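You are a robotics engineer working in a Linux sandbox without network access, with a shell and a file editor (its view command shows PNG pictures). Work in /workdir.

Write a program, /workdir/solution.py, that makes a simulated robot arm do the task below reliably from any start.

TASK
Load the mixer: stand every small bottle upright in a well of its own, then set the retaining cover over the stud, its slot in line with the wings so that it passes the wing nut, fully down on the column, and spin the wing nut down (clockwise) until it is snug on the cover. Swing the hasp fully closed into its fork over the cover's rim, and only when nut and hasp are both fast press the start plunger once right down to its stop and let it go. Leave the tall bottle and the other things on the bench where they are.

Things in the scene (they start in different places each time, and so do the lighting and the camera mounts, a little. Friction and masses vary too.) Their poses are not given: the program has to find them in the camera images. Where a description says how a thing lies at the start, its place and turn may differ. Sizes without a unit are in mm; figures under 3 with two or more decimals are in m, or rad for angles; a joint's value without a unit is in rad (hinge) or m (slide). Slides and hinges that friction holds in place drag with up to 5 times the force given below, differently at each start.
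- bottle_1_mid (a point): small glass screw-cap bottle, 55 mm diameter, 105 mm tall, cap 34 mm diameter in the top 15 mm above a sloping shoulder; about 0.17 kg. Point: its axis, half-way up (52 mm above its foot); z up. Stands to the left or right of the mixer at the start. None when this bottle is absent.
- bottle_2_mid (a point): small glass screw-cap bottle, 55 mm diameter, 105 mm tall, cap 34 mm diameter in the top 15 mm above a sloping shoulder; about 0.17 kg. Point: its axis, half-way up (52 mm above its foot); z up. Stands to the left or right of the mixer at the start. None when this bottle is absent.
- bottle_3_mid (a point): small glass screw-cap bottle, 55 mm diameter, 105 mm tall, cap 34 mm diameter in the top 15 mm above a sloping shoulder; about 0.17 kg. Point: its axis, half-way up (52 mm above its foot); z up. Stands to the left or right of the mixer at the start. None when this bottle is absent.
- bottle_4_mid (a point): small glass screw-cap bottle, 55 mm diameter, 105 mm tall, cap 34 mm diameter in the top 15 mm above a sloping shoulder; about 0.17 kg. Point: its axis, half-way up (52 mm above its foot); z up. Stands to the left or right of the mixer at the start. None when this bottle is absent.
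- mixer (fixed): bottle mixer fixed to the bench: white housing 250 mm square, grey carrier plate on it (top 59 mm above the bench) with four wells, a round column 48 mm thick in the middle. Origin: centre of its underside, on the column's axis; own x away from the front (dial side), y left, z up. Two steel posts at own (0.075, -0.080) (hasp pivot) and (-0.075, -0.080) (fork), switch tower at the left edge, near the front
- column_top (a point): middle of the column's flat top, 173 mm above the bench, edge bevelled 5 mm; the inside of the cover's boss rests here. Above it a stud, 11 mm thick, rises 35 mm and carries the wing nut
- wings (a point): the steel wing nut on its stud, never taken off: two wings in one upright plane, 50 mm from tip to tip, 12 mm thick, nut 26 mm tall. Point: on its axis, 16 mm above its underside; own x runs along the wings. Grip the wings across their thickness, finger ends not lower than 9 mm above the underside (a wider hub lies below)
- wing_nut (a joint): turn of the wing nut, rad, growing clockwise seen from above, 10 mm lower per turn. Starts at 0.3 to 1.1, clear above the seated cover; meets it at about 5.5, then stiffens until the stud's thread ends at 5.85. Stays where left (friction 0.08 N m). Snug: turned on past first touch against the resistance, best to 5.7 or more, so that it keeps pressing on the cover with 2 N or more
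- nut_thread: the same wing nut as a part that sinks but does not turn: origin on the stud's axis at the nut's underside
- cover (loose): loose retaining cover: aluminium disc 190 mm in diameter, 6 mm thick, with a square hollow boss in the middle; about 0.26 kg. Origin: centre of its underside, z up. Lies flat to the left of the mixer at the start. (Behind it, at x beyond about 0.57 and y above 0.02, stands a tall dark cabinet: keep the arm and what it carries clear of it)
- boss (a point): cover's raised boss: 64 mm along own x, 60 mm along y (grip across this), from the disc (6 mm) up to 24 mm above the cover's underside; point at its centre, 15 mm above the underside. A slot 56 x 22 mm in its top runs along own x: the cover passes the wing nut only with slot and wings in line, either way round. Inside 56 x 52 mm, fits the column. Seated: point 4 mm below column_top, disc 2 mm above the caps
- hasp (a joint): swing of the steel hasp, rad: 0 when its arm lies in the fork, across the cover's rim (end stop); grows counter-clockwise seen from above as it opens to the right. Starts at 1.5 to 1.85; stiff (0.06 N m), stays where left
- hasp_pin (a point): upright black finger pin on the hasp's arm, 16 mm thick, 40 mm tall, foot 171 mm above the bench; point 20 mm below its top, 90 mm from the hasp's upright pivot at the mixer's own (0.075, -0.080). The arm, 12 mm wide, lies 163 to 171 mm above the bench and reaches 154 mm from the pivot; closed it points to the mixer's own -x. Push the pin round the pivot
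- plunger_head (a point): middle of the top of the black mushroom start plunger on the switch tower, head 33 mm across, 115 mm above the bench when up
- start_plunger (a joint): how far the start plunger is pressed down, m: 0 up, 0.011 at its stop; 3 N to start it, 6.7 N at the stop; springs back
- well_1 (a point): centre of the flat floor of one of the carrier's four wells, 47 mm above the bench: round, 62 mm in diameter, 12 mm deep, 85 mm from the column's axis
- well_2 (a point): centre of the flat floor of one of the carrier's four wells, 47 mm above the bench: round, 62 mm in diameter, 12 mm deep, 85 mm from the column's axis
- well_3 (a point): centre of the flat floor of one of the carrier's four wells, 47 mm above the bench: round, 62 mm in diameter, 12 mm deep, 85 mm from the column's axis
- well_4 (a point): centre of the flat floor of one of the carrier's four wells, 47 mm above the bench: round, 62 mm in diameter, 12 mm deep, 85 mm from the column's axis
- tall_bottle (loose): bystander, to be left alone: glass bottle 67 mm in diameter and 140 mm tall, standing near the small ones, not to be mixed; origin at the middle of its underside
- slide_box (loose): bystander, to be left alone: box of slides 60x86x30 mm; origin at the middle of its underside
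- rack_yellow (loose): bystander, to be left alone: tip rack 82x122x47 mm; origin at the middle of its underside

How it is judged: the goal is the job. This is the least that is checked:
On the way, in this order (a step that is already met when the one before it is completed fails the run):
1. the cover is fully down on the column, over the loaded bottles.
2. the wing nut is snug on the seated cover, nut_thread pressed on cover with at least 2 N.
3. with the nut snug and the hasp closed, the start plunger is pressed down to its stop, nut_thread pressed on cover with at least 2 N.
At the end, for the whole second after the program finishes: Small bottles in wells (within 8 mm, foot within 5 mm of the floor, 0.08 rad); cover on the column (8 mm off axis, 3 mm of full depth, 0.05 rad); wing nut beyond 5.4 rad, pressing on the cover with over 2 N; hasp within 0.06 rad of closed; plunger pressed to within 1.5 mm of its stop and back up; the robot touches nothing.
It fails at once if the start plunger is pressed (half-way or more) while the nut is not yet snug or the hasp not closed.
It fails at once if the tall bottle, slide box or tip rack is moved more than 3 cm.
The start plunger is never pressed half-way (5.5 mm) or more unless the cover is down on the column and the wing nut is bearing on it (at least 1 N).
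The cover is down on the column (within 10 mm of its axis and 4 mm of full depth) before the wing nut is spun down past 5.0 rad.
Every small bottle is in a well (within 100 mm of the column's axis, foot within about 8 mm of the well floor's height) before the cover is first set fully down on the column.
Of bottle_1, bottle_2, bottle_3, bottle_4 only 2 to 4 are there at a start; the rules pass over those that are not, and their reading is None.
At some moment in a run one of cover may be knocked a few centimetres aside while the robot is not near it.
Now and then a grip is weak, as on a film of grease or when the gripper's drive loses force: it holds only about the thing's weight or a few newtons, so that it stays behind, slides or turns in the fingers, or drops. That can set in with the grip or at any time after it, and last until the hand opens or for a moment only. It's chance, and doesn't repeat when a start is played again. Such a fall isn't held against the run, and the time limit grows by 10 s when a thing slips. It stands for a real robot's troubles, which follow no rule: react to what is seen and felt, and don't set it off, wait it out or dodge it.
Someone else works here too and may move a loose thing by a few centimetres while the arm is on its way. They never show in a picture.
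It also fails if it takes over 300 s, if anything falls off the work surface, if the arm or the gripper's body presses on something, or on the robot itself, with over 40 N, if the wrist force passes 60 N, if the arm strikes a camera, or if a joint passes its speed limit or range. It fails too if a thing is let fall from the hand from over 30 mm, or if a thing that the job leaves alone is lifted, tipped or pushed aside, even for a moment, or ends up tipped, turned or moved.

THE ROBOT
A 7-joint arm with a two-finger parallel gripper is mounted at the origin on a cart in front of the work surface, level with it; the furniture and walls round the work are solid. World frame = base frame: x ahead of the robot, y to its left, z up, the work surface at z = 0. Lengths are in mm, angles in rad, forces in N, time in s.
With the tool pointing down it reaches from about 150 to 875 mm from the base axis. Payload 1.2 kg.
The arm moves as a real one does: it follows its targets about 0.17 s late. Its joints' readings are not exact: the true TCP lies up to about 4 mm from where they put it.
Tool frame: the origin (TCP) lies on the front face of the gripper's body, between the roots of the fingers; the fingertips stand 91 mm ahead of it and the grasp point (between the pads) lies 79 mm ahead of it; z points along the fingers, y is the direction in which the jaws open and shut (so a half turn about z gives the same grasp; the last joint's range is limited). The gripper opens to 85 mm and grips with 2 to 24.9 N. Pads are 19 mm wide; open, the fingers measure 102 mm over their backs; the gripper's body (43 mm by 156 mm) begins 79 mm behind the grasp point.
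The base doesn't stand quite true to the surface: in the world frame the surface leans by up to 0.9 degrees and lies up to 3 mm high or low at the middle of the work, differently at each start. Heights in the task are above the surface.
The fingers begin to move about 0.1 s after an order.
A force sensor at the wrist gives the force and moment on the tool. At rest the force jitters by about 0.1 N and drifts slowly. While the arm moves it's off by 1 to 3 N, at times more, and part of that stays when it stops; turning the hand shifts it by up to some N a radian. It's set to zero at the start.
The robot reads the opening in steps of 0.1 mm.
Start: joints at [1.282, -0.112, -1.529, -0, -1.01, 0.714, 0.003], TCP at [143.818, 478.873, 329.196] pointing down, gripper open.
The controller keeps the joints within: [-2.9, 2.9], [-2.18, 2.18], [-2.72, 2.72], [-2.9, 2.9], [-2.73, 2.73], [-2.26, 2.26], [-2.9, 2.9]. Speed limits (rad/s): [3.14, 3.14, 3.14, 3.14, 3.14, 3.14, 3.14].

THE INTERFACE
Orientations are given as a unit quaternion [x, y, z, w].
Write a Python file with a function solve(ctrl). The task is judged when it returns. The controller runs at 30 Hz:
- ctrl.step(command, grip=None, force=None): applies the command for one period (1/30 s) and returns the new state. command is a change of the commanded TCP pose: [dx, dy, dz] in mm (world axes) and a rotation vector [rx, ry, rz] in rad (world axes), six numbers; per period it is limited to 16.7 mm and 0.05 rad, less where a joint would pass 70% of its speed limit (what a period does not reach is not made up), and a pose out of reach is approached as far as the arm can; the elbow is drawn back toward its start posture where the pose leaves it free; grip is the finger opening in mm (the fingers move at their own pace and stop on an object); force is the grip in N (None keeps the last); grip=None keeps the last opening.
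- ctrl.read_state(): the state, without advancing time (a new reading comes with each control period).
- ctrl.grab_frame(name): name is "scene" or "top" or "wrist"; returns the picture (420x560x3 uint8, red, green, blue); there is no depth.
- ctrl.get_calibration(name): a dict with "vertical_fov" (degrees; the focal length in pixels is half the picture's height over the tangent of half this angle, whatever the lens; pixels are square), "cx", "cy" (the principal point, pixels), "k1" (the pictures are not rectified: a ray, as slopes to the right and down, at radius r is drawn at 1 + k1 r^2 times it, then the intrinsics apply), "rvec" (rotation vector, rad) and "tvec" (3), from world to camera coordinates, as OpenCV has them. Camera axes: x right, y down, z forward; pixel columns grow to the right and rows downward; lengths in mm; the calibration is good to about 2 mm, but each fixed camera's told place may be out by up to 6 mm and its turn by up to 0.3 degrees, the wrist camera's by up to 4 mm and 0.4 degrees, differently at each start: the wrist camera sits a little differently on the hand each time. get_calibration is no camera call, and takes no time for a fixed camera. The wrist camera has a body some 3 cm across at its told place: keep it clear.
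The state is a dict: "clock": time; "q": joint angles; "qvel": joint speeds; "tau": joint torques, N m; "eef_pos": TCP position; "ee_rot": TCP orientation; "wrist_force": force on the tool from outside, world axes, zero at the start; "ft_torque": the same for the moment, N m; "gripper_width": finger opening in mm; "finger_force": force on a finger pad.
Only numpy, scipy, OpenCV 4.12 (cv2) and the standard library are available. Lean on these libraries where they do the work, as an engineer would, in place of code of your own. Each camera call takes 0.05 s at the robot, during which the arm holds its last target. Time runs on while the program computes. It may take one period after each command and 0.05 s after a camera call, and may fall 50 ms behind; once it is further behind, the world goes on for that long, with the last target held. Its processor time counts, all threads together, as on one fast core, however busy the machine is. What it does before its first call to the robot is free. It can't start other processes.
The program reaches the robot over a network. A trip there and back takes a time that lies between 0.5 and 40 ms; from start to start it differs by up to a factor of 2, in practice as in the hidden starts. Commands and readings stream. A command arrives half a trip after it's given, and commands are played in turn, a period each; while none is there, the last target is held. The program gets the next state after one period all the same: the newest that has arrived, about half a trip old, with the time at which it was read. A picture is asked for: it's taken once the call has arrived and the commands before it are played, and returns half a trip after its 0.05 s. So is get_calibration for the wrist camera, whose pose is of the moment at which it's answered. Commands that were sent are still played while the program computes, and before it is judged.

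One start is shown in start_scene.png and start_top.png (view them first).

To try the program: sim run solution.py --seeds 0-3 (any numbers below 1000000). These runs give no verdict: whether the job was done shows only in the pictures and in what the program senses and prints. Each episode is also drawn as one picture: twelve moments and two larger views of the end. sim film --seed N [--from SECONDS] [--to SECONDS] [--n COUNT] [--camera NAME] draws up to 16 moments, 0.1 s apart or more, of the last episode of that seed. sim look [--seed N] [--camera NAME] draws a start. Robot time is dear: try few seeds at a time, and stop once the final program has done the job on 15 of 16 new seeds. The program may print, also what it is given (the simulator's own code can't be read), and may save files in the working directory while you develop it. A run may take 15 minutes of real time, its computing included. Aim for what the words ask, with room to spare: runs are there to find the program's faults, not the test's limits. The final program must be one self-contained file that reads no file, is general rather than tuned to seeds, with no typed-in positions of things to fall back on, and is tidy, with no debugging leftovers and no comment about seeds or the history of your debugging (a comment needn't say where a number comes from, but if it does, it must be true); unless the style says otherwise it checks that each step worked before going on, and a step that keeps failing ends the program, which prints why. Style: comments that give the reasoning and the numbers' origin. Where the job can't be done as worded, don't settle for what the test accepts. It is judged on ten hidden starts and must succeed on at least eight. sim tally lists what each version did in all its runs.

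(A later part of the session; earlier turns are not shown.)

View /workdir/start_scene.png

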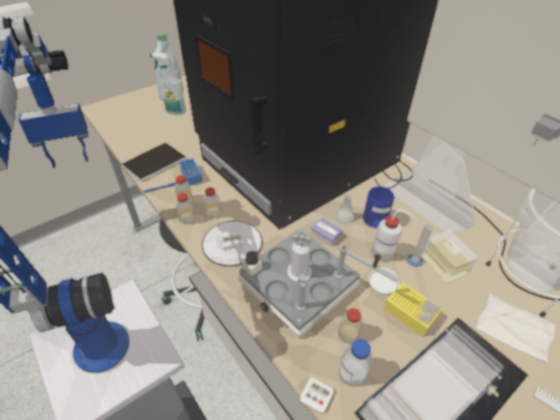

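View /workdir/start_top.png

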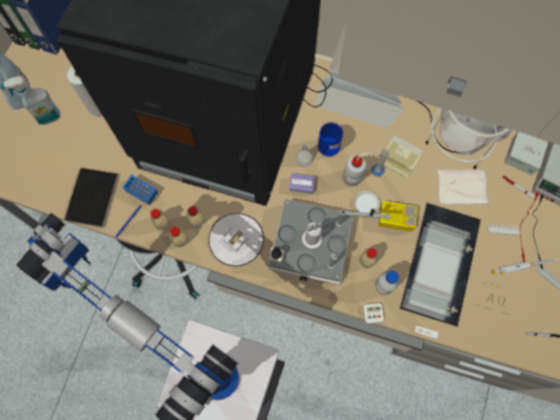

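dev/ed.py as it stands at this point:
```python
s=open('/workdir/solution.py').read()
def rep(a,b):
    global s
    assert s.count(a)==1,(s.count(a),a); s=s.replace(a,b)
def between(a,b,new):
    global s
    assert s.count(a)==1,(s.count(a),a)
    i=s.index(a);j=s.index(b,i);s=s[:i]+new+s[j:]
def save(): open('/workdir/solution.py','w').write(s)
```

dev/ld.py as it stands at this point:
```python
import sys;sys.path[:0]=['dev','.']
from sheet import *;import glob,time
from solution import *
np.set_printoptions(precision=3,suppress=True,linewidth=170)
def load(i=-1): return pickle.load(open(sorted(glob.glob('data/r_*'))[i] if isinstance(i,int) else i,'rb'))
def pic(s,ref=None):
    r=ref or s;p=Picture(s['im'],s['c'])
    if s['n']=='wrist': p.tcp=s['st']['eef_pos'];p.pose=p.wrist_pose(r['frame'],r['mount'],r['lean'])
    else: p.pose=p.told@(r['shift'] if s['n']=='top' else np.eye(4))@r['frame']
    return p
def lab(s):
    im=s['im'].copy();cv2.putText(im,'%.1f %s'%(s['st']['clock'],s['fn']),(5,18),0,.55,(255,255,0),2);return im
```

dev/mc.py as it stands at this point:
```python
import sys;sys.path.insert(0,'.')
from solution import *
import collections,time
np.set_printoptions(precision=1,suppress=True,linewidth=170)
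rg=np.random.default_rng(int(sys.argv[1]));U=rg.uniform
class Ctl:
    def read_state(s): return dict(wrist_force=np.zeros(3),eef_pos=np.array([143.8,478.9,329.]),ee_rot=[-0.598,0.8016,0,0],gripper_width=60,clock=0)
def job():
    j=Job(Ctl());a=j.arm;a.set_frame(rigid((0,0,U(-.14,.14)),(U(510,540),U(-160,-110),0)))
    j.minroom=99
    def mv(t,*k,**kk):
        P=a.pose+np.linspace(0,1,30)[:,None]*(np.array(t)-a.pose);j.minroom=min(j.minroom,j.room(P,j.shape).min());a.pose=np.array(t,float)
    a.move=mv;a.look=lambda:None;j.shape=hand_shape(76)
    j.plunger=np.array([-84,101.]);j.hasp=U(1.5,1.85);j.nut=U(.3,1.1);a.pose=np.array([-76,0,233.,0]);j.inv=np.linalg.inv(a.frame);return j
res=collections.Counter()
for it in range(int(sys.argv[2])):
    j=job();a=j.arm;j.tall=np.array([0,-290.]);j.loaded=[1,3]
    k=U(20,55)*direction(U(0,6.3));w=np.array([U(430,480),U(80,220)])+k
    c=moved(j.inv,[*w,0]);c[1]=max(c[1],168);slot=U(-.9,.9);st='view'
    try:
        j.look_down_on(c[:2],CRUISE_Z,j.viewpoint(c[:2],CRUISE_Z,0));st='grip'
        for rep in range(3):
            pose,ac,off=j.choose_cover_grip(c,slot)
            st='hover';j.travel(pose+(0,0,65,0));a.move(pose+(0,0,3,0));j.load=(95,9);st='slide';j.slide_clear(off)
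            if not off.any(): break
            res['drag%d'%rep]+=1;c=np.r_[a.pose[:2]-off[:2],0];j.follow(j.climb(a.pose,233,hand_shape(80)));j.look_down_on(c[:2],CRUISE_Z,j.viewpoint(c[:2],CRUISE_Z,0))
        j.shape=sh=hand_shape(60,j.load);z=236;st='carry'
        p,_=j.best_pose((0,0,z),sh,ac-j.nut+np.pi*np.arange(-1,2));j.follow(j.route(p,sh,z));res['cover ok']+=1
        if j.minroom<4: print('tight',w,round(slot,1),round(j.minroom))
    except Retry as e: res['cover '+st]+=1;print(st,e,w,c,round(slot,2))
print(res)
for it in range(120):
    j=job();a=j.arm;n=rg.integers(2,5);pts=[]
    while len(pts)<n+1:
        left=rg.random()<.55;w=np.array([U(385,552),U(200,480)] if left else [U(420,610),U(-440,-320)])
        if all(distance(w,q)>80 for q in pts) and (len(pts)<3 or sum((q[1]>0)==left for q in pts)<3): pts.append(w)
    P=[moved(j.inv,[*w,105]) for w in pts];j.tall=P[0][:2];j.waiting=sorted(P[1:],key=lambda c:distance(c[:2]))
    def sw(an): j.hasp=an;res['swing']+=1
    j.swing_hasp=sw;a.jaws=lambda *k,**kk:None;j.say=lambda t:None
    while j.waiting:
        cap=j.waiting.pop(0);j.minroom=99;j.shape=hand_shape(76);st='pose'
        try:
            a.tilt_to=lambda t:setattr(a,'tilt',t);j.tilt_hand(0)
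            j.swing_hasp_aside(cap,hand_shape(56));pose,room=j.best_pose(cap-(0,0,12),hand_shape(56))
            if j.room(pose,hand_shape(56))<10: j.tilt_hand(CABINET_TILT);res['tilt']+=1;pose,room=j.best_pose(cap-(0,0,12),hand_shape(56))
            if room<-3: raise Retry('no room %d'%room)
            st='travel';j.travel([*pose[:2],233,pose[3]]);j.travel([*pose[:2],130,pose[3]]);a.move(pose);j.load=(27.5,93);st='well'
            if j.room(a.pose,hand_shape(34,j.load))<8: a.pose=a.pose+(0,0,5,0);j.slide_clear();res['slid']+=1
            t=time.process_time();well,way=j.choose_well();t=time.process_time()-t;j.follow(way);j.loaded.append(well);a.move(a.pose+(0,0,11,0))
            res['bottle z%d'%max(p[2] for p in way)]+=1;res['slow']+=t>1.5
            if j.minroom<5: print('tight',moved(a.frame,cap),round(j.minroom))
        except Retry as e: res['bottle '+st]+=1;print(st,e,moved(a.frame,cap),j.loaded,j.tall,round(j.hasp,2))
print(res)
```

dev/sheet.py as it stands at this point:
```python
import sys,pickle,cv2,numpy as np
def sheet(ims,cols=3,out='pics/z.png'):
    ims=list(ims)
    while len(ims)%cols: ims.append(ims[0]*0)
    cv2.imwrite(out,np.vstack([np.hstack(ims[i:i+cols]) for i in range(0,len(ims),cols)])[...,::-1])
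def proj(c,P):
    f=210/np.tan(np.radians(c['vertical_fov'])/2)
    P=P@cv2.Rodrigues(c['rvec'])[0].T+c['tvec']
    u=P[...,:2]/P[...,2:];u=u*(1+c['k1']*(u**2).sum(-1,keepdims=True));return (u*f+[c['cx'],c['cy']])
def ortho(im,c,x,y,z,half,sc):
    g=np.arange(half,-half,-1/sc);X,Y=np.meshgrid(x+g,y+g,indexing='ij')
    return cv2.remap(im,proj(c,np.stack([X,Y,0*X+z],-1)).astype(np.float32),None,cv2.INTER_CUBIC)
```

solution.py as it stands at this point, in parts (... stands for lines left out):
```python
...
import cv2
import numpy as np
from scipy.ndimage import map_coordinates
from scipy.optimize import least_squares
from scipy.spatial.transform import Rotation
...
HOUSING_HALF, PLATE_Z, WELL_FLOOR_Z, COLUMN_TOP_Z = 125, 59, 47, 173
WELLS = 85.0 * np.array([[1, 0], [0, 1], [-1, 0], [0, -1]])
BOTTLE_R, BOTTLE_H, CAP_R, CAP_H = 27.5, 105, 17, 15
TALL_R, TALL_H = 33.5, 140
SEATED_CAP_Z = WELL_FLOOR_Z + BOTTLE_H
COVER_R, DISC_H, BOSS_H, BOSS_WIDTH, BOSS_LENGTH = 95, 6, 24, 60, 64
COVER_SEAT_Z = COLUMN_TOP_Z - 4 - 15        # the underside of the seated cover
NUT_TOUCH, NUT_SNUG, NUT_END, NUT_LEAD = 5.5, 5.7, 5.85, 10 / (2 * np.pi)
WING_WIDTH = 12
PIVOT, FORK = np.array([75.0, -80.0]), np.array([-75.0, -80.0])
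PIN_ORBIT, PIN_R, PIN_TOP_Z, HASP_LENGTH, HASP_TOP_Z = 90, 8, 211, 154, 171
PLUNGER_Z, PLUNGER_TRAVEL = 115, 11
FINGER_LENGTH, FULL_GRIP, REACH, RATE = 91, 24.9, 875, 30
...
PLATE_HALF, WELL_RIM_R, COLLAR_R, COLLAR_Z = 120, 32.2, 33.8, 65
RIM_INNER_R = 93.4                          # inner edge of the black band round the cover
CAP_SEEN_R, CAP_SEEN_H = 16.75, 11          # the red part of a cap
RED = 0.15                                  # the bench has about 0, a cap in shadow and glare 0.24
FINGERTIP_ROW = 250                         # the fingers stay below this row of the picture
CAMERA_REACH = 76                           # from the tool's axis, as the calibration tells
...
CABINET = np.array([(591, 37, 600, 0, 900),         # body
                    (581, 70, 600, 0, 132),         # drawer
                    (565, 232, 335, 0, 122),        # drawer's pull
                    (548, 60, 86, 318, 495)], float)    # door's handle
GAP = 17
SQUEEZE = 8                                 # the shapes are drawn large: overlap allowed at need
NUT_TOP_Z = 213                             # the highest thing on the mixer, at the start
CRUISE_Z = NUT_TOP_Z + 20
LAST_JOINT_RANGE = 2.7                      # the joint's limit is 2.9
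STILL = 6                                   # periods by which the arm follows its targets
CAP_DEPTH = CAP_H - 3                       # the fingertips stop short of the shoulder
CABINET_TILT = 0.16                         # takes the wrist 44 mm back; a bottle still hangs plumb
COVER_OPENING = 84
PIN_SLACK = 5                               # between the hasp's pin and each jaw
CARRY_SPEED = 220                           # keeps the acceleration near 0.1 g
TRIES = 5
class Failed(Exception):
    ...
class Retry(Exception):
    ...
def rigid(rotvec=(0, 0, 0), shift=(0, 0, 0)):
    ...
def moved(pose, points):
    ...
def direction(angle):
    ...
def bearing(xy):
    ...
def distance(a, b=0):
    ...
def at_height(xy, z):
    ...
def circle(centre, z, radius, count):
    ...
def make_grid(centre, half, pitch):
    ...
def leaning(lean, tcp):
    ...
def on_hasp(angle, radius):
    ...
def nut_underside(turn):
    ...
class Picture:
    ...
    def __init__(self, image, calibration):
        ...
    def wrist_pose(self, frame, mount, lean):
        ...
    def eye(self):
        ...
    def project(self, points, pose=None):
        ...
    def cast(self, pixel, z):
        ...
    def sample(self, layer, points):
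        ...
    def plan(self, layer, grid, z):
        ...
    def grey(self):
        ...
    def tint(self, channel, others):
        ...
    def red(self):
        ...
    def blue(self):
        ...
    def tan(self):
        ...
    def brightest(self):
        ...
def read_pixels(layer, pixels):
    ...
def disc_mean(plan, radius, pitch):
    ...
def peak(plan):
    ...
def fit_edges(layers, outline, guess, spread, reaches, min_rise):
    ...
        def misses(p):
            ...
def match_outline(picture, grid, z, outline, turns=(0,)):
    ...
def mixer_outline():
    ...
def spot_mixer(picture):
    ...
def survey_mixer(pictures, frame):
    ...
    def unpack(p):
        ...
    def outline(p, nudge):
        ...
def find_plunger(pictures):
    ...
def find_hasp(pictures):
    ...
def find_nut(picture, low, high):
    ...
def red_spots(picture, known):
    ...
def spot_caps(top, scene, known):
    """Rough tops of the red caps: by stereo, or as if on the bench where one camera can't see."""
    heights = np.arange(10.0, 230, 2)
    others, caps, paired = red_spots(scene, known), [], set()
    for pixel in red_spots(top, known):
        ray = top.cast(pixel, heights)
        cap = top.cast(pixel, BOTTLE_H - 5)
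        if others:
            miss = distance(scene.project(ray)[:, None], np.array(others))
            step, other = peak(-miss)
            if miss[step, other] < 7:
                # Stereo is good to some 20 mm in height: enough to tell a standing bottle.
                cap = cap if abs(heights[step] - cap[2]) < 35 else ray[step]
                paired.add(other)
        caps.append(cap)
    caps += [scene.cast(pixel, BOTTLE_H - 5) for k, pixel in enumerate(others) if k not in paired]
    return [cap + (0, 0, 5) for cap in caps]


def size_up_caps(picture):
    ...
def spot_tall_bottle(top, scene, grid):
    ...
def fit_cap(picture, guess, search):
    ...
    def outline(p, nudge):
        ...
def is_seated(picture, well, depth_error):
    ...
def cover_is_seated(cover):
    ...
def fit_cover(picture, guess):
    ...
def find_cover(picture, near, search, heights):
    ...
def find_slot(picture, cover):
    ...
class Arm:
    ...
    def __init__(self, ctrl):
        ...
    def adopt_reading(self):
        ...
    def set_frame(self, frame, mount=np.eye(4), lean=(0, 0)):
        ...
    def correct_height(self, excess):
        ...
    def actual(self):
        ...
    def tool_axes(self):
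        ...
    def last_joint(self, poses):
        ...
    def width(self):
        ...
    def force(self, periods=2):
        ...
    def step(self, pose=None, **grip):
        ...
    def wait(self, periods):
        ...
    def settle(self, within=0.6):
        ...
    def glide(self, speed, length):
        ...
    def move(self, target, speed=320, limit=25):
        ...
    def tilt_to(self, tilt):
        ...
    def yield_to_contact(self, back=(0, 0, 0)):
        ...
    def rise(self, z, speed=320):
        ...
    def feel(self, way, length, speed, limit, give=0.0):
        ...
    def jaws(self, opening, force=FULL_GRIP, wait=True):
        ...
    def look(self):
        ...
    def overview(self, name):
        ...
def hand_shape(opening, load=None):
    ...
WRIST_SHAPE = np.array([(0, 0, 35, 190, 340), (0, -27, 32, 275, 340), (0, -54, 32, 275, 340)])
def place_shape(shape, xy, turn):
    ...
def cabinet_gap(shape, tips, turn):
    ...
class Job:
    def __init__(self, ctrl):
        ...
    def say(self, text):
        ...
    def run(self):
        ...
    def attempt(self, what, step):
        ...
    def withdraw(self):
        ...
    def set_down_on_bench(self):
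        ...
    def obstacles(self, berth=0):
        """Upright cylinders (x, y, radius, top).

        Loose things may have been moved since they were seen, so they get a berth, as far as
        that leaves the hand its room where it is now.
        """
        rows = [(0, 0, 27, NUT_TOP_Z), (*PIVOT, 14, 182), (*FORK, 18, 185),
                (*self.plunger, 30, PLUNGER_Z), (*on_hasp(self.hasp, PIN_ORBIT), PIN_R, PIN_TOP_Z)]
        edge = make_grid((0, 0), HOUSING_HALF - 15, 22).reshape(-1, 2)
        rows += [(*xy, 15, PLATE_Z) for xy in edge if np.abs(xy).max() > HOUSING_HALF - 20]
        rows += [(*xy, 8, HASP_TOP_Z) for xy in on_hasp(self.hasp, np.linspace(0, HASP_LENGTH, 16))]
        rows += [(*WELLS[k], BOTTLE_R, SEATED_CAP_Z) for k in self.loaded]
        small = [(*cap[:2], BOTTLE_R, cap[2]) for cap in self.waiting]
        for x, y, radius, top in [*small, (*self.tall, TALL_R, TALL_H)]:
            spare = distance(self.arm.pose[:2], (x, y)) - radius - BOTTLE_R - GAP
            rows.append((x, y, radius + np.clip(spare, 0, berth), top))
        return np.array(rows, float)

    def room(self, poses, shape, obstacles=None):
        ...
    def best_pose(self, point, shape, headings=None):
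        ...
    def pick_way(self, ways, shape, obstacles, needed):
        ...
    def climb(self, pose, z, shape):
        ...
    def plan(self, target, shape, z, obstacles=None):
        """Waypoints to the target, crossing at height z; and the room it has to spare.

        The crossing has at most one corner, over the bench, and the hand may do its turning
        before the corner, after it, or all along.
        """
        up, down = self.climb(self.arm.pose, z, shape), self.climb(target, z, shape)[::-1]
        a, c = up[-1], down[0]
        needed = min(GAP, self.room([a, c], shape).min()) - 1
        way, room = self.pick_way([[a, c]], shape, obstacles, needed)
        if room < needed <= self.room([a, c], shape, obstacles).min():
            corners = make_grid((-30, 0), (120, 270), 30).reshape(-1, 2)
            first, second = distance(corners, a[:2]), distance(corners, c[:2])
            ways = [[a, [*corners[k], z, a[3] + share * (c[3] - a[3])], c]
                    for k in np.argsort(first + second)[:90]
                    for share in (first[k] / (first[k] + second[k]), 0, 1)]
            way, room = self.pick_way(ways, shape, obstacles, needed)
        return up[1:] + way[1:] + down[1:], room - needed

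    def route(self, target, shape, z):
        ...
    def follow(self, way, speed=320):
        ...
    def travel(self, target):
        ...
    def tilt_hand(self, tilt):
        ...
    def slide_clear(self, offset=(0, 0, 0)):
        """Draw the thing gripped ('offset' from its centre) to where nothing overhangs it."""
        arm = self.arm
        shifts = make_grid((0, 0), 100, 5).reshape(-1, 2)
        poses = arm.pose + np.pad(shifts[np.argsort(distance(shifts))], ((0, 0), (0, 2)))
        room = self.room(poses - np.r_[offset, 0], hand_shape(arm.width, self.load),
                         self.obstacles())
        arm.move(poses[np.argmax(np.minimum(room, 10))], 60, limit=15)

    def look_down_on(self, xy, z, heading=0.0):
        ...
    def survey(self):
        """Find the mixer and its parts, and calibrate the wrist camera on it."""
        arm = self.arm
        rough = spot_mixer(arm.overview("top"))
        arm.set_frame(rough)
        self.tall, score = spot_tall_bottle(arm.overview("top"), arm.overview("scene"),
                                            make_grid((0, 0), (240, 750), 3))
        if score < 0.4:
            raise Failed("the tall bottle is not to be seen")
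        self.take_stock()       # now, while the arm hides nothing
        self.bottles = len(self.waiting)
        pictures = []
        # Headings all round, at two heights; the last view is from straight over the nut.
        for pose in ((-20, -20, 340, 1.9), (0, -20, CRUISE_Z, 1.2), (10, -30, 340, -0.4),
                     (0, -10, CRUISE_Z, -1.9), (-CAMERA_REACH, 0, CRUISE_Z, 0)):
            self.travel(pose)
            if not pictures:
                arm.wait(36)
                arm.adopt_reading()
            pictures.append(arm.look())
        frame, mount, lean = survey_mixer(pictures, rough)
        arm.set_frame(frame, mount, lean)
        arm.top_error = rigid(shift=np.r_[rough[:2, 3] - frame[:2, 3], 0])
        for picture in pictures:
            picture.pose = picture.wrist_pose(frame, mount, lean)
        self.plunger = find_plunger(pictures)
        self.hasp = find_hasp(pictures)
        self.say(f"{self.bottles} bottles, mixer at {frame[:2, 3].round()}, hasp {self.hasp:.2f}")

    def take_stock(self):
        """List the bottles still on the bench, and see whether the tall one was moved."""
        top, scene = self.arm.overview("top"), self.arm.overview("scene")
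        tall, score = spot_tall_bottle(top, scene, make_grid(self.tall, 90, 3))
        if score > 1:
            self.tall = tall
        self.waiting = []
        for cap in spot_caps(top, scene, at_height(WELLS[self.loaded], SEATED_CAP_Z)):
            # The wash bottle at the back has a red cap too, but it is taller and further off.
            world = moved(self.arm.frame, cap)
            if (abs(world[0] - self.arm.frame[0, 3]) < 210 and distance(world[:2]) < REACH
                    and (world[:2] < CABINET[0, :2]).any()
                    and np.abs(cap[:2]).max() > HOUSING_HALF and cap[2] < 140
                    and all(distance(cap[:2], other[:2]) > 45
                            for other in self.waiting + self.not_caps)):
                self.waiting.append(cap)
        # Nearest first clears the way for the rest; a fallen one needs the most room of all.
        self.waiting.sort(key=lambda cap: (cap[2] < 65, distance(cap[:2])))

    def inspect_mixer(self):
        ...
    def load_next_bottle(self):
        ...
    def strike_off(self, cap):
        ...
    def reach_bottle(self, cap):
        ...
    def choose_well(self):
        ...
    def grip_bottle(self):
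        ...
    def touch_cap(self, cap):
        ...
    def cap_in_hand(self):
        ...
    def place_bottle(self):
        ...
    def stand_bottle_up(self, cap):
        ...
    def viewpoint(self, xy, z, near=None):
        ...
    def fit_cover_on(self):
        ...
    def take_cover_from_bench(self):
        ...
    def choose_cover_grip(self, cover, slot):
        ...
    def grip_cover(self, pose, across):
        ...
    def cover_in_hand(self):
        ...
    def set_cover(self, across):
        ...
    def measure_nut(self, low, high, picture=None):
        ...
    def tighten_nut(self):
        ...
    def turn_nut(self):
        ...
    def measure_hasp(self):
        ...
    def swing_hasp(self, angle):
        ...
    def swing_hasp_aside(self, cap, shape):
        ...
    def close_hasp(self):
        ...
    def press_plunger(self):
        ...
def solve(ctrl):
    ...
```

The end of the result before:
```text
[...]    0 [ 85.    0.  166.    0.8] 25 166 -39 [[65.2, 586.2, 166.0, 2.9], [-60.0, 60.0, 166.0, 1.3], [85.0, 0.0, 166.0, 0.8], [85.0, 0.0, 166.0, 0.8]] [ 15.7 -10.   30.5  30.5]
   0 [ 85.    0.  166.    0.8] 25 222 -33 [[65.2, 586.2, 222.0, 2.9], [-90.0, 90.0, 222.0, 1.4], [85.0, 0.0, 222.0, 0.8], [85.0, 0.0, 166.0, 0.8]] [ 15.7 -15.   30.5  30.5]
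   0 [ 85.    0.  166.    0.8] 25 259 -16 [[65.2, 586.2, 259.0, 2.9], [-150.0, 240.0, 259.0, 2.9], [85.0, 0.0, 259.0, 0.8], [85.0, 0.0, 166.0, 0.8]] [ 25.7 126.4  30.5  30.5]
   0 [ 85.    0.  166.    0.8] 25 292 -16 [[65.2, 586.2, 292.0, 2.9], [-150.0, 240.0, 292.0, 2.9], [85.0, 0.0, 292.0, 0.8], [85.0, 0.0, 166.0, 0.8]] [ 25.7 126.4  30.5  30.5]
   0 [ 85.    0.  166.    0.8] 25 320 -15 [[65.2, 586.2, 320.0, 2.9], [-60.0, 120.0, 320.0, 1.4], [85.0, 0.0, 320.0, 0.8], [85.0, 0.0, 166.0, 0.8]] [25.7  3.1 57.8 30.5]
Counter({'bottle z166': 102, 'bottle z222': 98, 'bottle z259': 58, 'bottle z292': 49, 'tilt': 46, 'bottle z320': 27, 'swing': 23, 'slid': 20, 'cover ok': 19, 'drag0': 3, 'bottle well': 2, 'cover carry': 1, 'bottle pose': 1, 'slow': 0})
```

```bash
cd /workdir/dev && python3 - <<'EOF'
import ed
ed.rep("""((0, 0), (0, 2)))
""","""((0, 0), (0, 2)))
        poses[:, 3] += arm.last_joint(poses) - arm.last_joint(arm.pose)     # may be near its limit
""")
ed.rep("np.argsort(first + second)[:90]","np.argsort(first + second)")
ed.save()
EOF
cd /workdir; awk 'length>100{print FNR": "length}' solution.py; sed -i "s/res\['slow'\]+=t>1.5/res['slow']+=t>2;res['tmax']=max(res['tmax'],t)/" dev/mc.py; python3 dev/mc.py 2 20 & python3 dev/mc.py 3 400; wait
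```

```text
Counter({'cover ok': 20, 'drag0': 3})
pose no room -3 [547.5 296.7 105. ] [3] [ 56.8 505.6] 1.62
tight [552. 286. 105.] 1
tight [546.6 201.4 105. ] 2
tight [551.1 299.3 105. ] 1
Counter({'bottle z166': 103, 'bottle z222': 97, 'bottle z259': 61, 'bottle z292': 50, 'tilt': 46, 'bottle z320': 25, 'swing': 23, 'cover ok': 20, 'slid': 20, 'slow': 7, 'drag0': 3, 'tmax': 2.474850036999996, 'bottle pose': 1})
tight [527.8 141.7] 0.4 -5
tight [505.3  57.5] -0.1 -2
tight [516.8 121.4] -0.2 4
slide the cabinet is in the way [502.9 224.6] [ 64.7 240.    0. ] -0.06
tight [523.5 195.7] -0.5 2
Counter({'cover ok': 399, 'drag0': 41, 'cover slide': 1})
tight [551.8 271.9 105. ] -1
tight [549.  287.2 105. ] 3
tight [544.8 239.7 105. ] 5
tight [547.6 210.6 105. ] 0
tight [549.1 248.7 105. ] 2
tight [549.3 228.9 105. ] 2
Counter({'cover ok': 399, 'bottle z222': 114, 'bottle z166': 101, 'bottle z259': 54, 'bottle z292': 52, 'drag0': 41, 'tilt': 40, 'bottle z320': 35, 'swing': 27, 'slid': 25, 'slow': 8, 'tmax': 2.513294270000003, 'cover slide': 1})
```

```bash
cd /workdir && sim run solution.py --seeds 105
```

```text
seed 105: ran (160.71 s, 3.27 s of it while the program computed)
  peaks (forces smoothed over 0.04 s; joint_speed as a share of its limit): {'wrist_N': 15.42, 'joint_speed': 0.48}; upsets: ['bottle_1 was moved 29 mm at 48.2 s', 'cover knocked at 50.5 s']
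  printed:
      16.6 s  3 bottles, mixer at [ 526. -128.], hasp 1.57
      36.3 s  bottle 1 stands in its well
      66.3 s  bottle 2 stands in its well
      86.2 s  bottle 3 stands in its well
     115.2 s  the cover is down on the column
     138.9 s  the nut is at 5.86
     152.4 s  the hasp is at -0.02 by feel and 0.00 by sight
     159.4 s  the mixer is started
seed 105 drawn, picture: /workdir/pics/film_30_105.png
1 run
```

```bash
cd /workdir && sim film --seed 105 --from 44 --to 66 --n 12
```

```bash
cd /workdir && sim run solution.py --seeds 107-110
```

```text
picture: /workdir/pics/part_7_105.png
```

```text
seed 107: ran (131.09 s, 1.74 s of it while the program computed)
  peaks (forces smoothed over 0.04 s; joint_speed as a share of its limit): {'wrist_N': 15.81, 'joint_speed': 0.48}; upsets: ['cover knocked at 20.1 s']
  printed:
      16.8 s  2 bottles, mixer at [ 526. -143.], hasp 1.53
      35.1 s  bottle 1 stands in its well
      57.8 s  bottle 2 stands in its well
      88.6 s  the cover is down on the column
     109.1 s  the nut is at 5.85
     122.7 s  the hasp is at -0.02 by feel and -0.00 by sight
     129.8 s  the mixer is started
seed 108: ran (150.82 s, 2.62 s of it while the program computed)
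  peaks (forces smoothed over 0.04 s; joint_speed as a share of its limit): {'wrist_N': 14.52, 'joint_speed': 0.49}; upsets: ['bottle_1 was moved 27 mm at 20.1 s', 'cover knocked at 37.9 s']
  printed:
      16.8 s  2 bottles, mixer at [ 530. -137.], hasp 1.53
      39.0 s  bottle 1 stands in its well
      58.4 s  bottle 2 stands in its well
      73.7 s  fitting the cover: the cover had to be drawn into the open first
     106.0 s  the cover is down on the column
     128.4 s  the nut is at 5.82
     142.5 s  the hasp is at -0.02 by feel and 0.02 by sight
     149.5 s  the mixer is started
seed 109: ran (125.7 s, 1.84 s of it while the program computed)
  peaks (forces smoothed over 0.04 s; joint_speed as a share of its limit): {'wrist_N': 14.82, 'joint_speed': 0.49}
  printed:
      16.9 s  1 bottles, mixer at [ 523. -131.], hasp 1.56
      36.1 s  bottle 1 stands in its well
      56.3 s  bottle 2 stands in its well
      85.3 s  the cover is down on the column
     103.7 s  the nut is at 5.82
     117.3 s  the hasp is at -0.02 by feel and 0.00 by sight
     124.4 s  the mixer is started
seed 110: ran (136.95 s, 2.55 s of it while the program computed)
  peaks (forces smoothed over 0.04 s; joint_speed as a share of its limit): {'wrist_N': 14.72, 'joint_speed': 0.47}; upsets: ['cover knocked at 43.7 s']
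  printed:
      16.7 s  2 bottles, mixer at [ 532. -141.], hasp 1.80
      39.9 s  bottle 1 stands in its well
      59.7 s  bottle 2 stands in its well
      91.5 s  the cover is down on the column
     113.8 s  the nut is at 5.85
     128.6 s  the hasp is at -0.02 by feel and 0.01 by sight
     135.6 s  the mixer is started
seed 107 drawn, picture: /workdir/pics/film_34_107.png
seed 108 drawn, picture: /workdir/pics/film_34_108.png
seed 109 drawn, picture: /workdir/pics/film_34_109.png
seed 110 drawn, picture: /workdir/pics/film_34_110.png
4 run
```

View /workdir/pics/film_34_109.png

View /workdir/pics/part_7_105.png

```bash
cd /workdir && sim look --seed 109 --camera top; sim look --seed 109 --camera scene; cat > dev/ends.py <<'EOF'
import sys,glob,cv2,numpy as np,re
rows=[]
for s in sys.argv[1:]:
    f=max(glob.glob('pics/film_*_%s.png'%s),key=lambda f:int(f.split('_')[1]));im=cv2.imread(f)
    r=np.hstack([cv2.resize(im[:225,:300],(400,300)),cv2.resize(im[675:,:600],(400,300)),im[675+130:675+360,600+60:600+490][:, :][...].copy() if 0 else cv2.resize(im[675+110:675+360,600+60:600+480],(504,300))])
    cv2.putText(r,s,(5,290),0,.9,(0,0,255),2);rows.append(r)
cv2.imwrite('pics/z.png',np.vstack(rows))
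EOF
python3 dev/ends.py 103 104 106 107 108 110
```

View /workdir/pics/z.png

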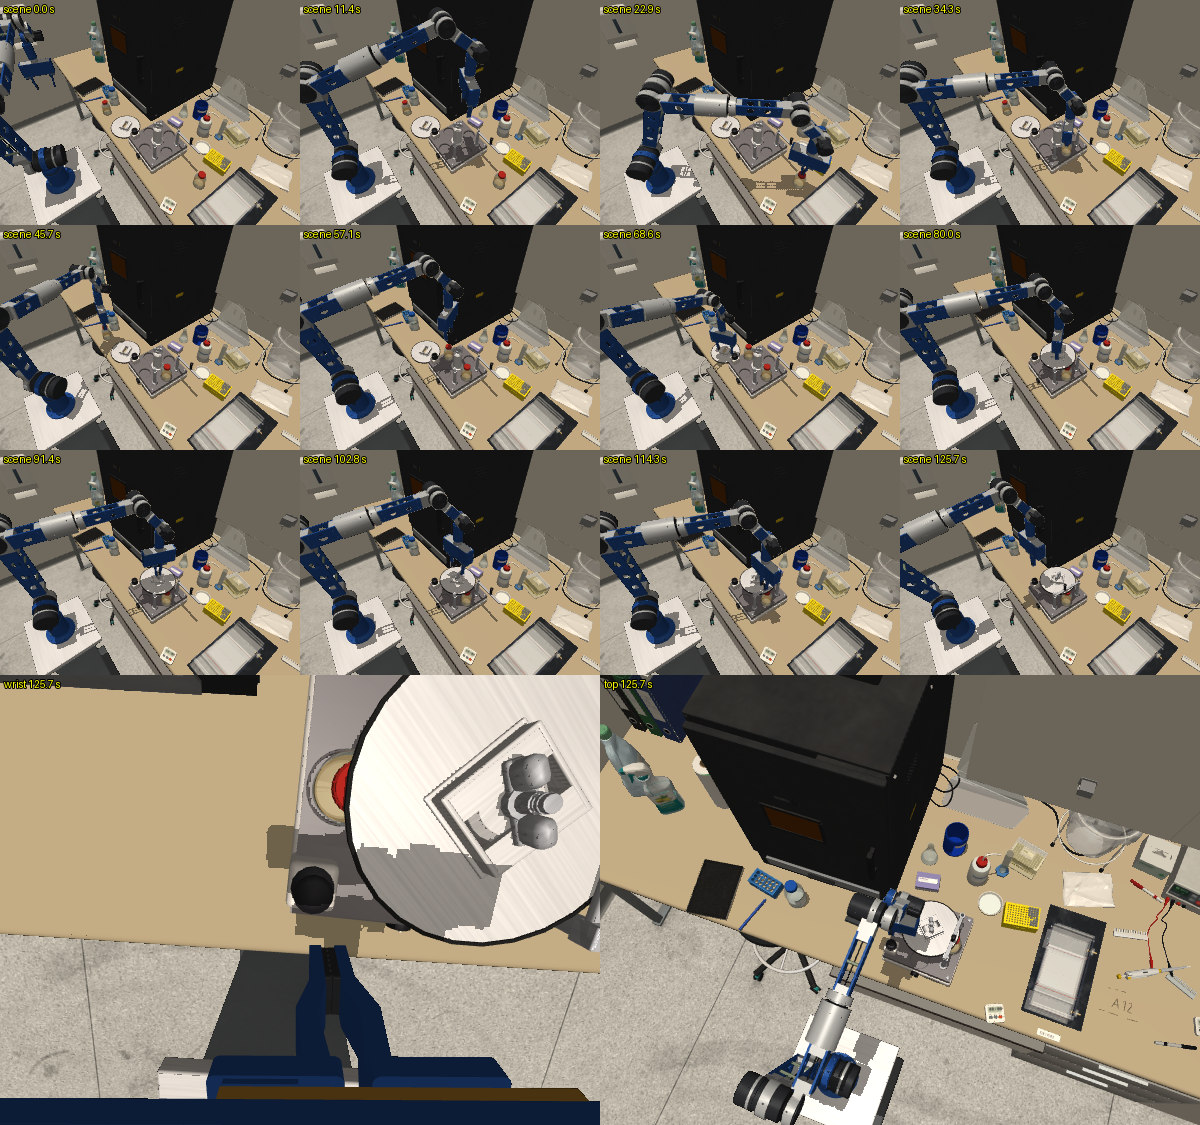

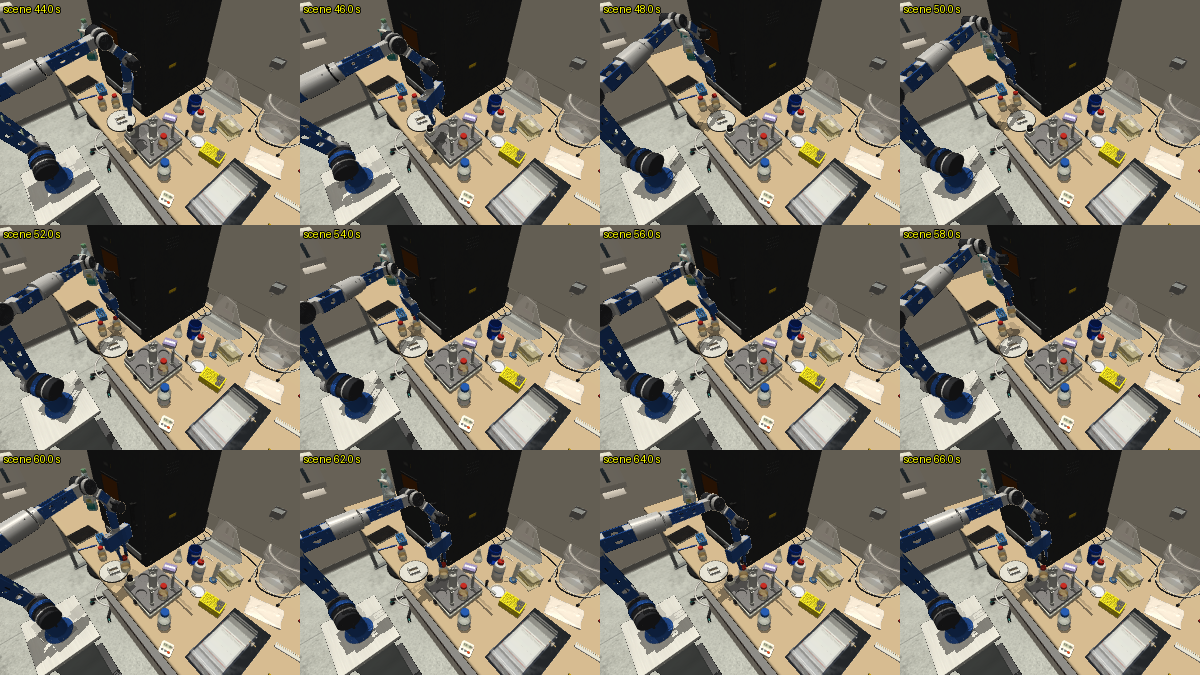

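```text
picture: /workdir/pics/look_16.png
picture: /workdir/pics/look_17.png
```

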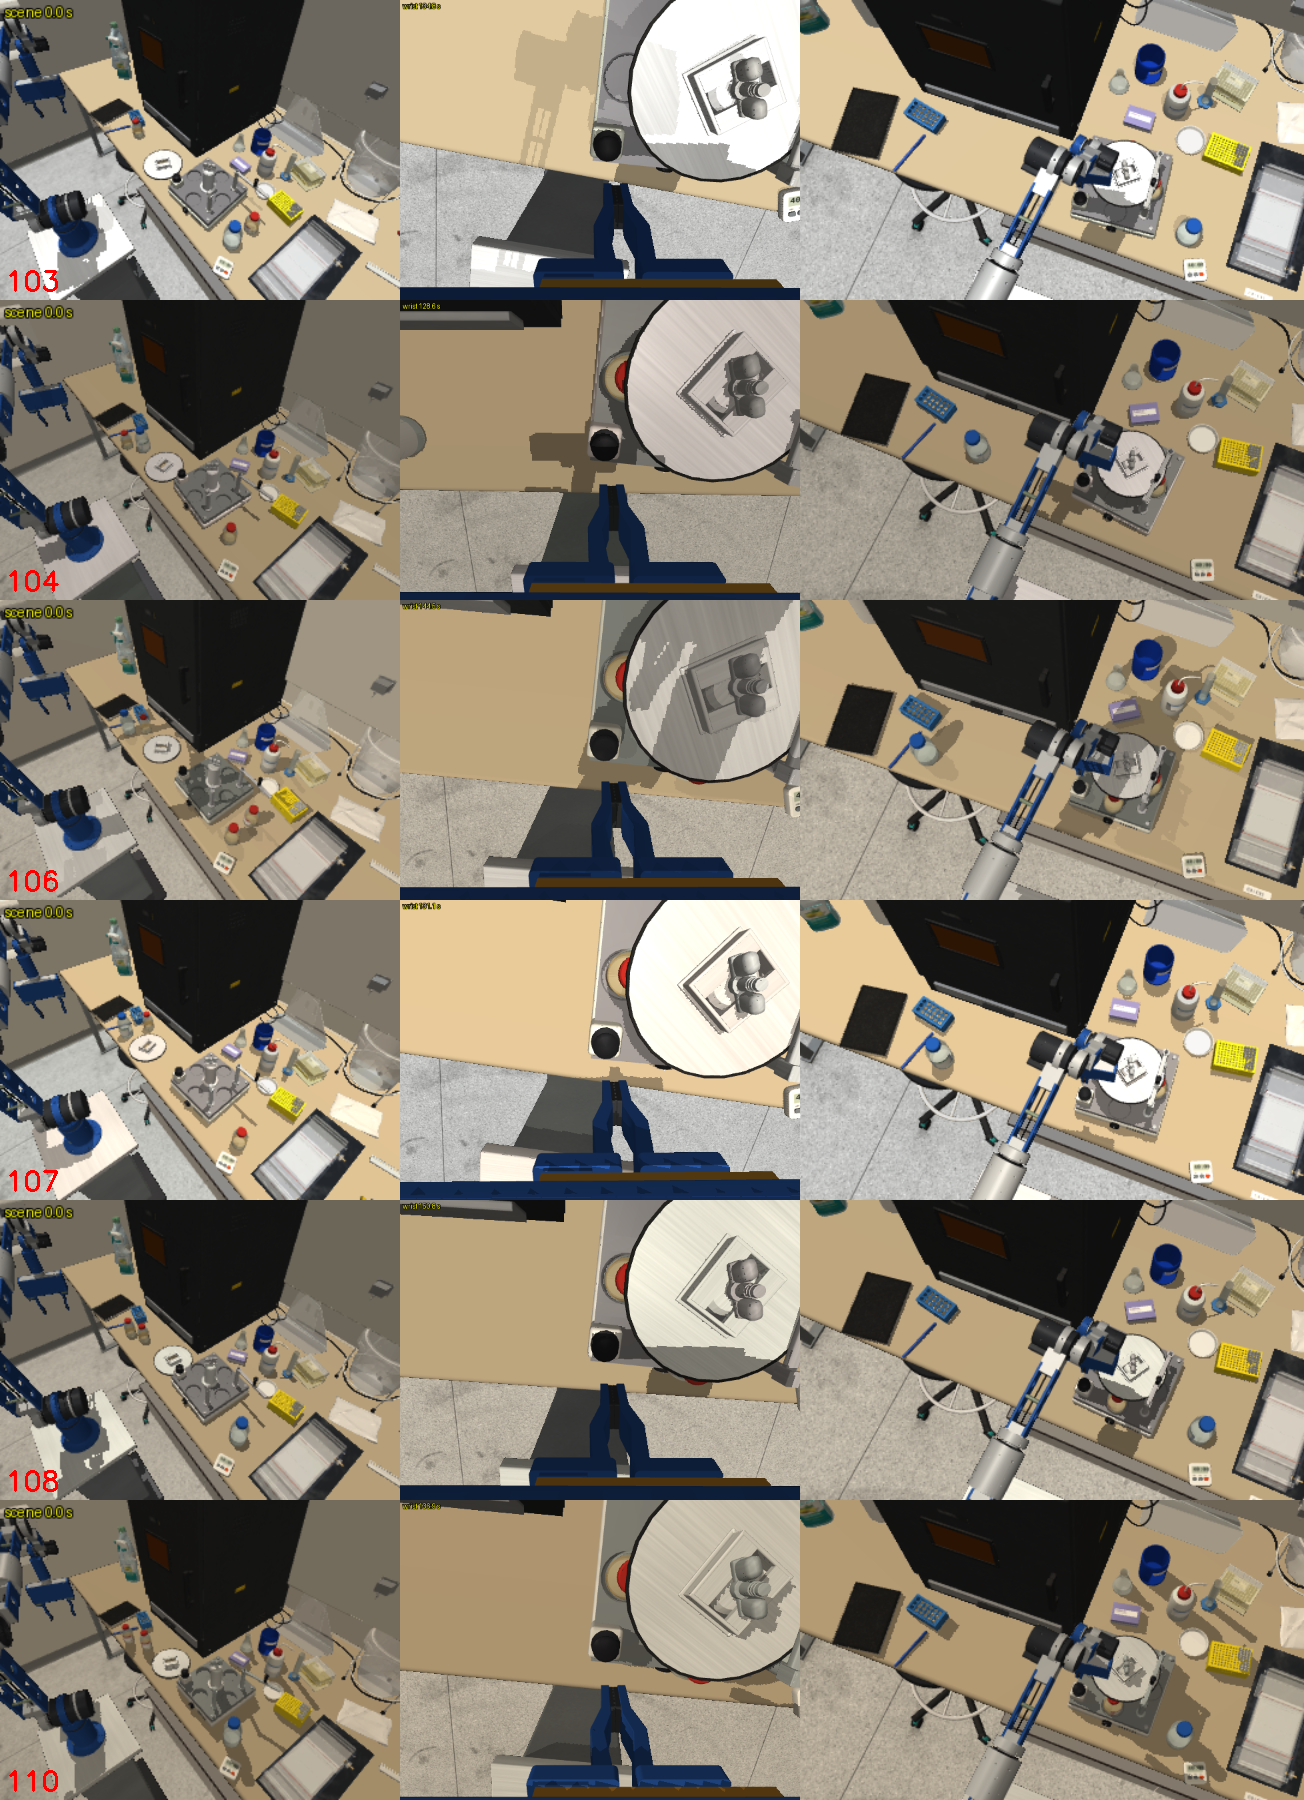

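```bash
cd /workdir && cat > dev/snap.py <<'EOF'
import pickle,time,numpy as np
def solve(ctrl):
    d=[(ctrl.grab_frame(n),ctrl.get_calibration(n)) for n in ('top','scene','top','scene')]
    f='data/s_%d.pkl'%int(time.time()*1000);print(f);pickle.dump((d,ctrl.read_state()),open(f,'wb'))
EOF
sim run dev/snap.py --seeds 109 | grep data; cat > dev/c5.py <<'EOF'
from ld import *
d,st=pickle.load(open(sorted(glob.glob('data/s_*'))[-1],'rb'))
for k in (0,2):
    top,sc=Picture(*d[k]),Picture(*d[k+1]);fr=spot_mixer(top);top.pose=top.told@fr;sc.pose=sc.told@fr
    print(fr[:3,3])
    for p in (top,sc):
        _,_,s,c=cv2.connectedComponentsWithStats((p.red()>RED).astype(np.uint8));print([(x.round().tolist(),int(a)) for x,a in zip(c[1:],s[1:,4]) if a>8])
    print(np.array(spot_caps(top,sc,np.zeros((0,3)))))
sheet([cv2.resize(d[k][0],None,fx=1.5,fy=1.5) for k in (0,1)],2)
EOF
python3 dev/c5.py
```

View /workdir/pics/z.png

```text
    data/s_1799225507203.pkl
[ 520. -138.    0.]
[([364.0, 169.0], 83), ([516.0, 192.0], 26), ([544.0, 208.0], 21), ([554.0, 211.0], 9), ([177.0, 227.0], 80), ([401.0, 264.0], 79), ([529.0, 269.0], 17)]
[([185.0, 196.0], 65), ([391.0, 226.0], 70), ([381.0, 341.0], 105)]
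[[ 274.599  -79.355  181.   ]
 [ 438.375 -611.981  105.   ]
 [ 420.863 -723.209  105.   ]
 [-122.298  427.218  105.   ]
 [  21.084 -294.183  153.   ]]
[ 520. -141.    0.]
[([364.0, 169.0], 83), ([516.0, 192.0], 26), ([544.0, 208.0], 21), ([177.0, 227.0], 80), ([401.0, 264.0], 79), ([529.0, 269.0], 17)]
[([185.0, 196.0], 65), ([391.0, 226.0], 69), ([381.0, 341.0], 105)]
[[ 274.878  -76.446  181.   ]
 [ 438.285 -608.982  105.   ]
 [ 420.773 -720.21   105.   ]
 [-122.388  430.217  105.   ]
 [  20.994 -291.185  153.   ]]
```

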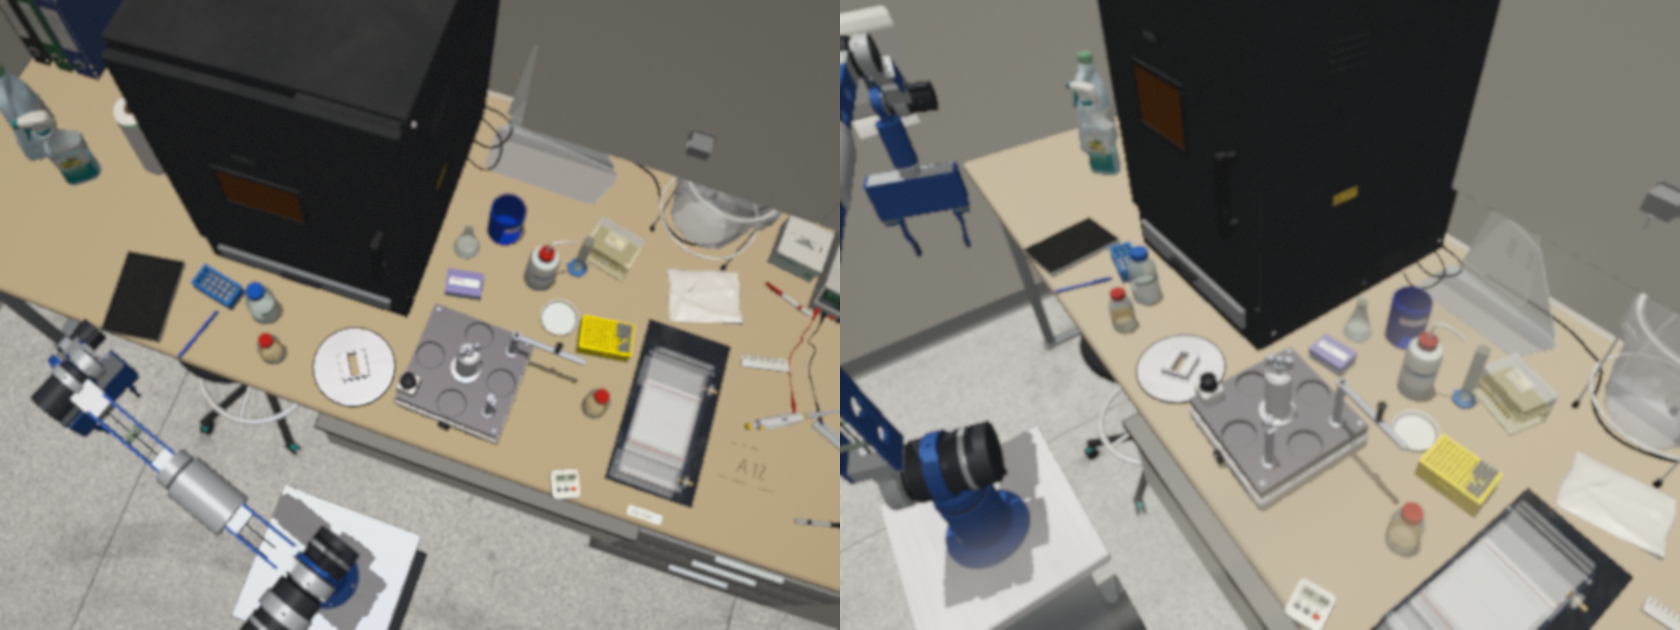

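```bash
cd /workdir/dev && python3 - <<'EOF'
import ed
ed.rep("""                # Stereo is good to some 20 mm in height: enough to tell a standing bottle.
                cap = cap if abs(heights[step] - cap[2]) < 35 else ray[step]
""","""                # Stereo can be 50 mm out in height, so it only serves to place a fallen bottle.
                cap = ray[step] if heights[step] < 50 else cap
""")
ed.rep('''"""Rough tops of the red caps: by stereo, or as if on the bench where one camera can't see."""''','''"""Rough tops of the red caps that either fixed camera sees, taken as standing on the bench."""''')
ed.rep("but it is taller and further off.","but it stands well behind the mixer.")
ed.rep("> HOUSING_HALF and cap[2] < 140","> HOUSING_HALF")
ed.rep("small = [(*cap[:2], BOTTLE_R, cap[2]) for cap in self.waiting]","small = [(*cap[:2], BOTTLE_R, BOTTLE_H) for cap in self.waiting]")
ed.save()
EOF
cd /workdir; awk 'length>100{print FNR": "length}' solution.py; cat > dev/c6.py <<'EOF'
from ld import *
for f in sorted(glob.glob('data/r_*'))[3:]:
    sh,log=load(f);out=[]
    for a,b in zip(sh,sh[1:]):
        if a['n']=='top' and b['n']=='scene' and 'take_stock' in a['fn']:
            class A:
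                frame=a['frame']
                def overview(s,n): return pic(a if n=='top' else b)
            j=Job.__new__(Job);j.arm=A();j.tall=np.zeros(2);j.not_caps=[]
            # worst case for ghosts: loaded wells as really seen by the top camera
            t=pic(a);j.loaded=[k for k in range(4) if a['st']['clock']>20]
            j.take_stock();out.append((round(a['st']['clock']),[c.round().astype(int).tolist() for c in j.waiting]))
    print(f[-10:]);[print('   ',o) for o in out]
EOF
python3 dev/c6.py; python3 dev/c5.py | tail -6
```

```text
220064.pkl
    (17, [[-56, -196, 105], [-69, 356, 105], [-92, 495, 105], [-192, 533, 105]])
    (35, [[-69, 356, 105], [-92, 495, 105], [-192, 533, 105]])
    (57, [[-92, 495, 105], [-192, 533, 105]])
    (76, [[-192, 533, 105]])
    (86, [[-193, 533, 105]])
220414.pkl
    (17, [[54, -275, 105], [-34, -280, 105], [-42, 460, 105]])
    (38, [[-34, -280, 105], [-42, 460, 105]])
    (54, [[-41, 460, 105]])
    (73, [])
220648.pkl
    (16, [[46, -278, 105], [-41, -281, 105], [-30, 462, 105]])
    (38, [[-41, -281, 105], [-30, 462, 105]])
    (55, [[-30, 462, 105]])
    (74, [])
221077.pkl
    (0, [[79, -191, 105], [6, -240, 105], [-181, 452, 105]])
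    (16, [[77, -191, 105], [4, -239, 105], [-174, 454, 105]])
    (45, [[4, -240, 105], [-174, 454, 105]])
    (63, [[-174, 454, 105]])
    (82, [])
    (85, [])
221181.pkl
    (0, [[34, -187, 105], [-64, -188, 105], [-10, 412, 105], [-59, 495, 105]])
    (17, [[31, -187, 105], [-66, -186, 105], [0, 412, 105], [-46, 496, 105]])
    (38, [[-71, -206, 105], [0, 412, 105], [-46, 496, 105], [24, -147, 39]])
    (45, [[-71, -206, 105], [0, 412, 105], [-46, 496, 105], [25, -147, 39]])
    (51, [[-71, -206, 105], [0, 412, 105], [-46, 496, 105], [25, -147, 39]])
    (58, [[-71, -206, 105], [0, 412, 105], [-46, 496, 105], [24, -146, 39]])
221359.pkl
    (0, [[-92, -223, 105], [3, 425, 105]])
    (17, [[-96, -222, 105], [7, 424, 105]])
    (31, [[-98, -220, 105], [7, 424, 105]])
    (47, [[7, 424, 105]])
    (75, [[20, 452, 105]])
    (95, [])
    (98, [])
221497.pkl
    (0, [[-92, -223, 105], [3, 425, 105]])
    (17, [[-96, -222, 105], [8, 424, 105]])
    (44, [[-96, -222, 105], [-52, 560, 41]])
    (63, [[-96, -222, 105], [-79, 567, 41]])
    (82, [[-95, -222, 105], [-79, 569, 39]])
221657.pkl
    (0, [[-92, -223, 105], [3, 425, 105]])
    (17, [[-95, -222, 105], [7, 424, 105]])
    (44, [[-95, -222, 105], [-105, 541, 35]])
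    (76, [[-95, -222, 105], [19, 433, 105]])
    (96, [[-96, -222, 105]])
    (99, [[-95, -222, 105]])
221836.pkl
    (0, [[-32, -269, 105], [-91, 437, 105]])
    (17, [[-26, -271, 105], [-98, 436, 105]])
    (36, [[-98, 436, 105]])
    (56, [])
    (58, [])
221859.pkl
    (0, [[-41, -194, 105], [-169, 346, 105], [-175, 556, 105]])
    (17, [[-44, -194, 105], [-166, 348, 105], [-170, 557, 105]])
    (34, [[-166, 348, 105], [-170, 556, 105]])
    (52, [[-170, 556, 105]])
    (71, [])
    (73, [])
221863.pkl
    (0, [[-25, -263, 105], [-137, 503, 105]])
    (17, [[-28, -263, 105], [-137, 502, 105]])
    (32, [[-38, -255, 105], [-137, 502, 105]])
    (48, [[-137, 502, 105]])
    (68, [])
    (70, [])
221888.pkl
    (0, [[-41, -217, 105], [53, -295, 105], [-182, 434, 105], [-169, 519, 105]])
    (17, [[-45, -217, 105], [47, -296, 105], [-173, 436, 105], [-159, 521, 105]])
    (35, [[47, -296, 105], [-173, 436, 105], [-159, 521, 105]])
    (53, [[-173, 436, 105], [-159, 521, 105]])
    (72, [[-159, 521, 105]])
    (91, [])
221957.pkl
    (0, [[-83, -208, 105], [-91, 438, 105], [18, 475, 105], [-45, 538, 105]])
    (17, [[-83, -208, 105], [-90, 437, 105], [18, 474, 105], [-44, 538, 105]])
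    (36, [[-90, 437, 105], [18, 474, 105], [-44, 538, 105]])
    (64, [[-81, -207, 105], [18, 474, 105], [-44, 538, 105]])
    (79, [[19, 474, 105], [-44, 538, 105]])
    (86, [[16, 474, 105], [-45, 534, 105]])
    (88, [[15, 475, 105], [-47, 533, 105]])
    (89, [[14, 475, 105], [-48, 533, 105]])
    (90, [[14, 475, 105], [-48, 533, 105]])
222909.pkl
    (0, [[49, -220, 105], [-105, 465, 105]])
[([185.0, 196.0], 65), ([391.0, 226.0], 69), ([381.0, 341.0], 105)]
[[ 312.983  -77.592  105.   ]
 [ 438.285 -608.982  105.   ]
 [ 420.773 -720.21   105.   ]
 [-122.388  430.217  105.   ]
 [  37.086 -298.288  105.   ]]
```

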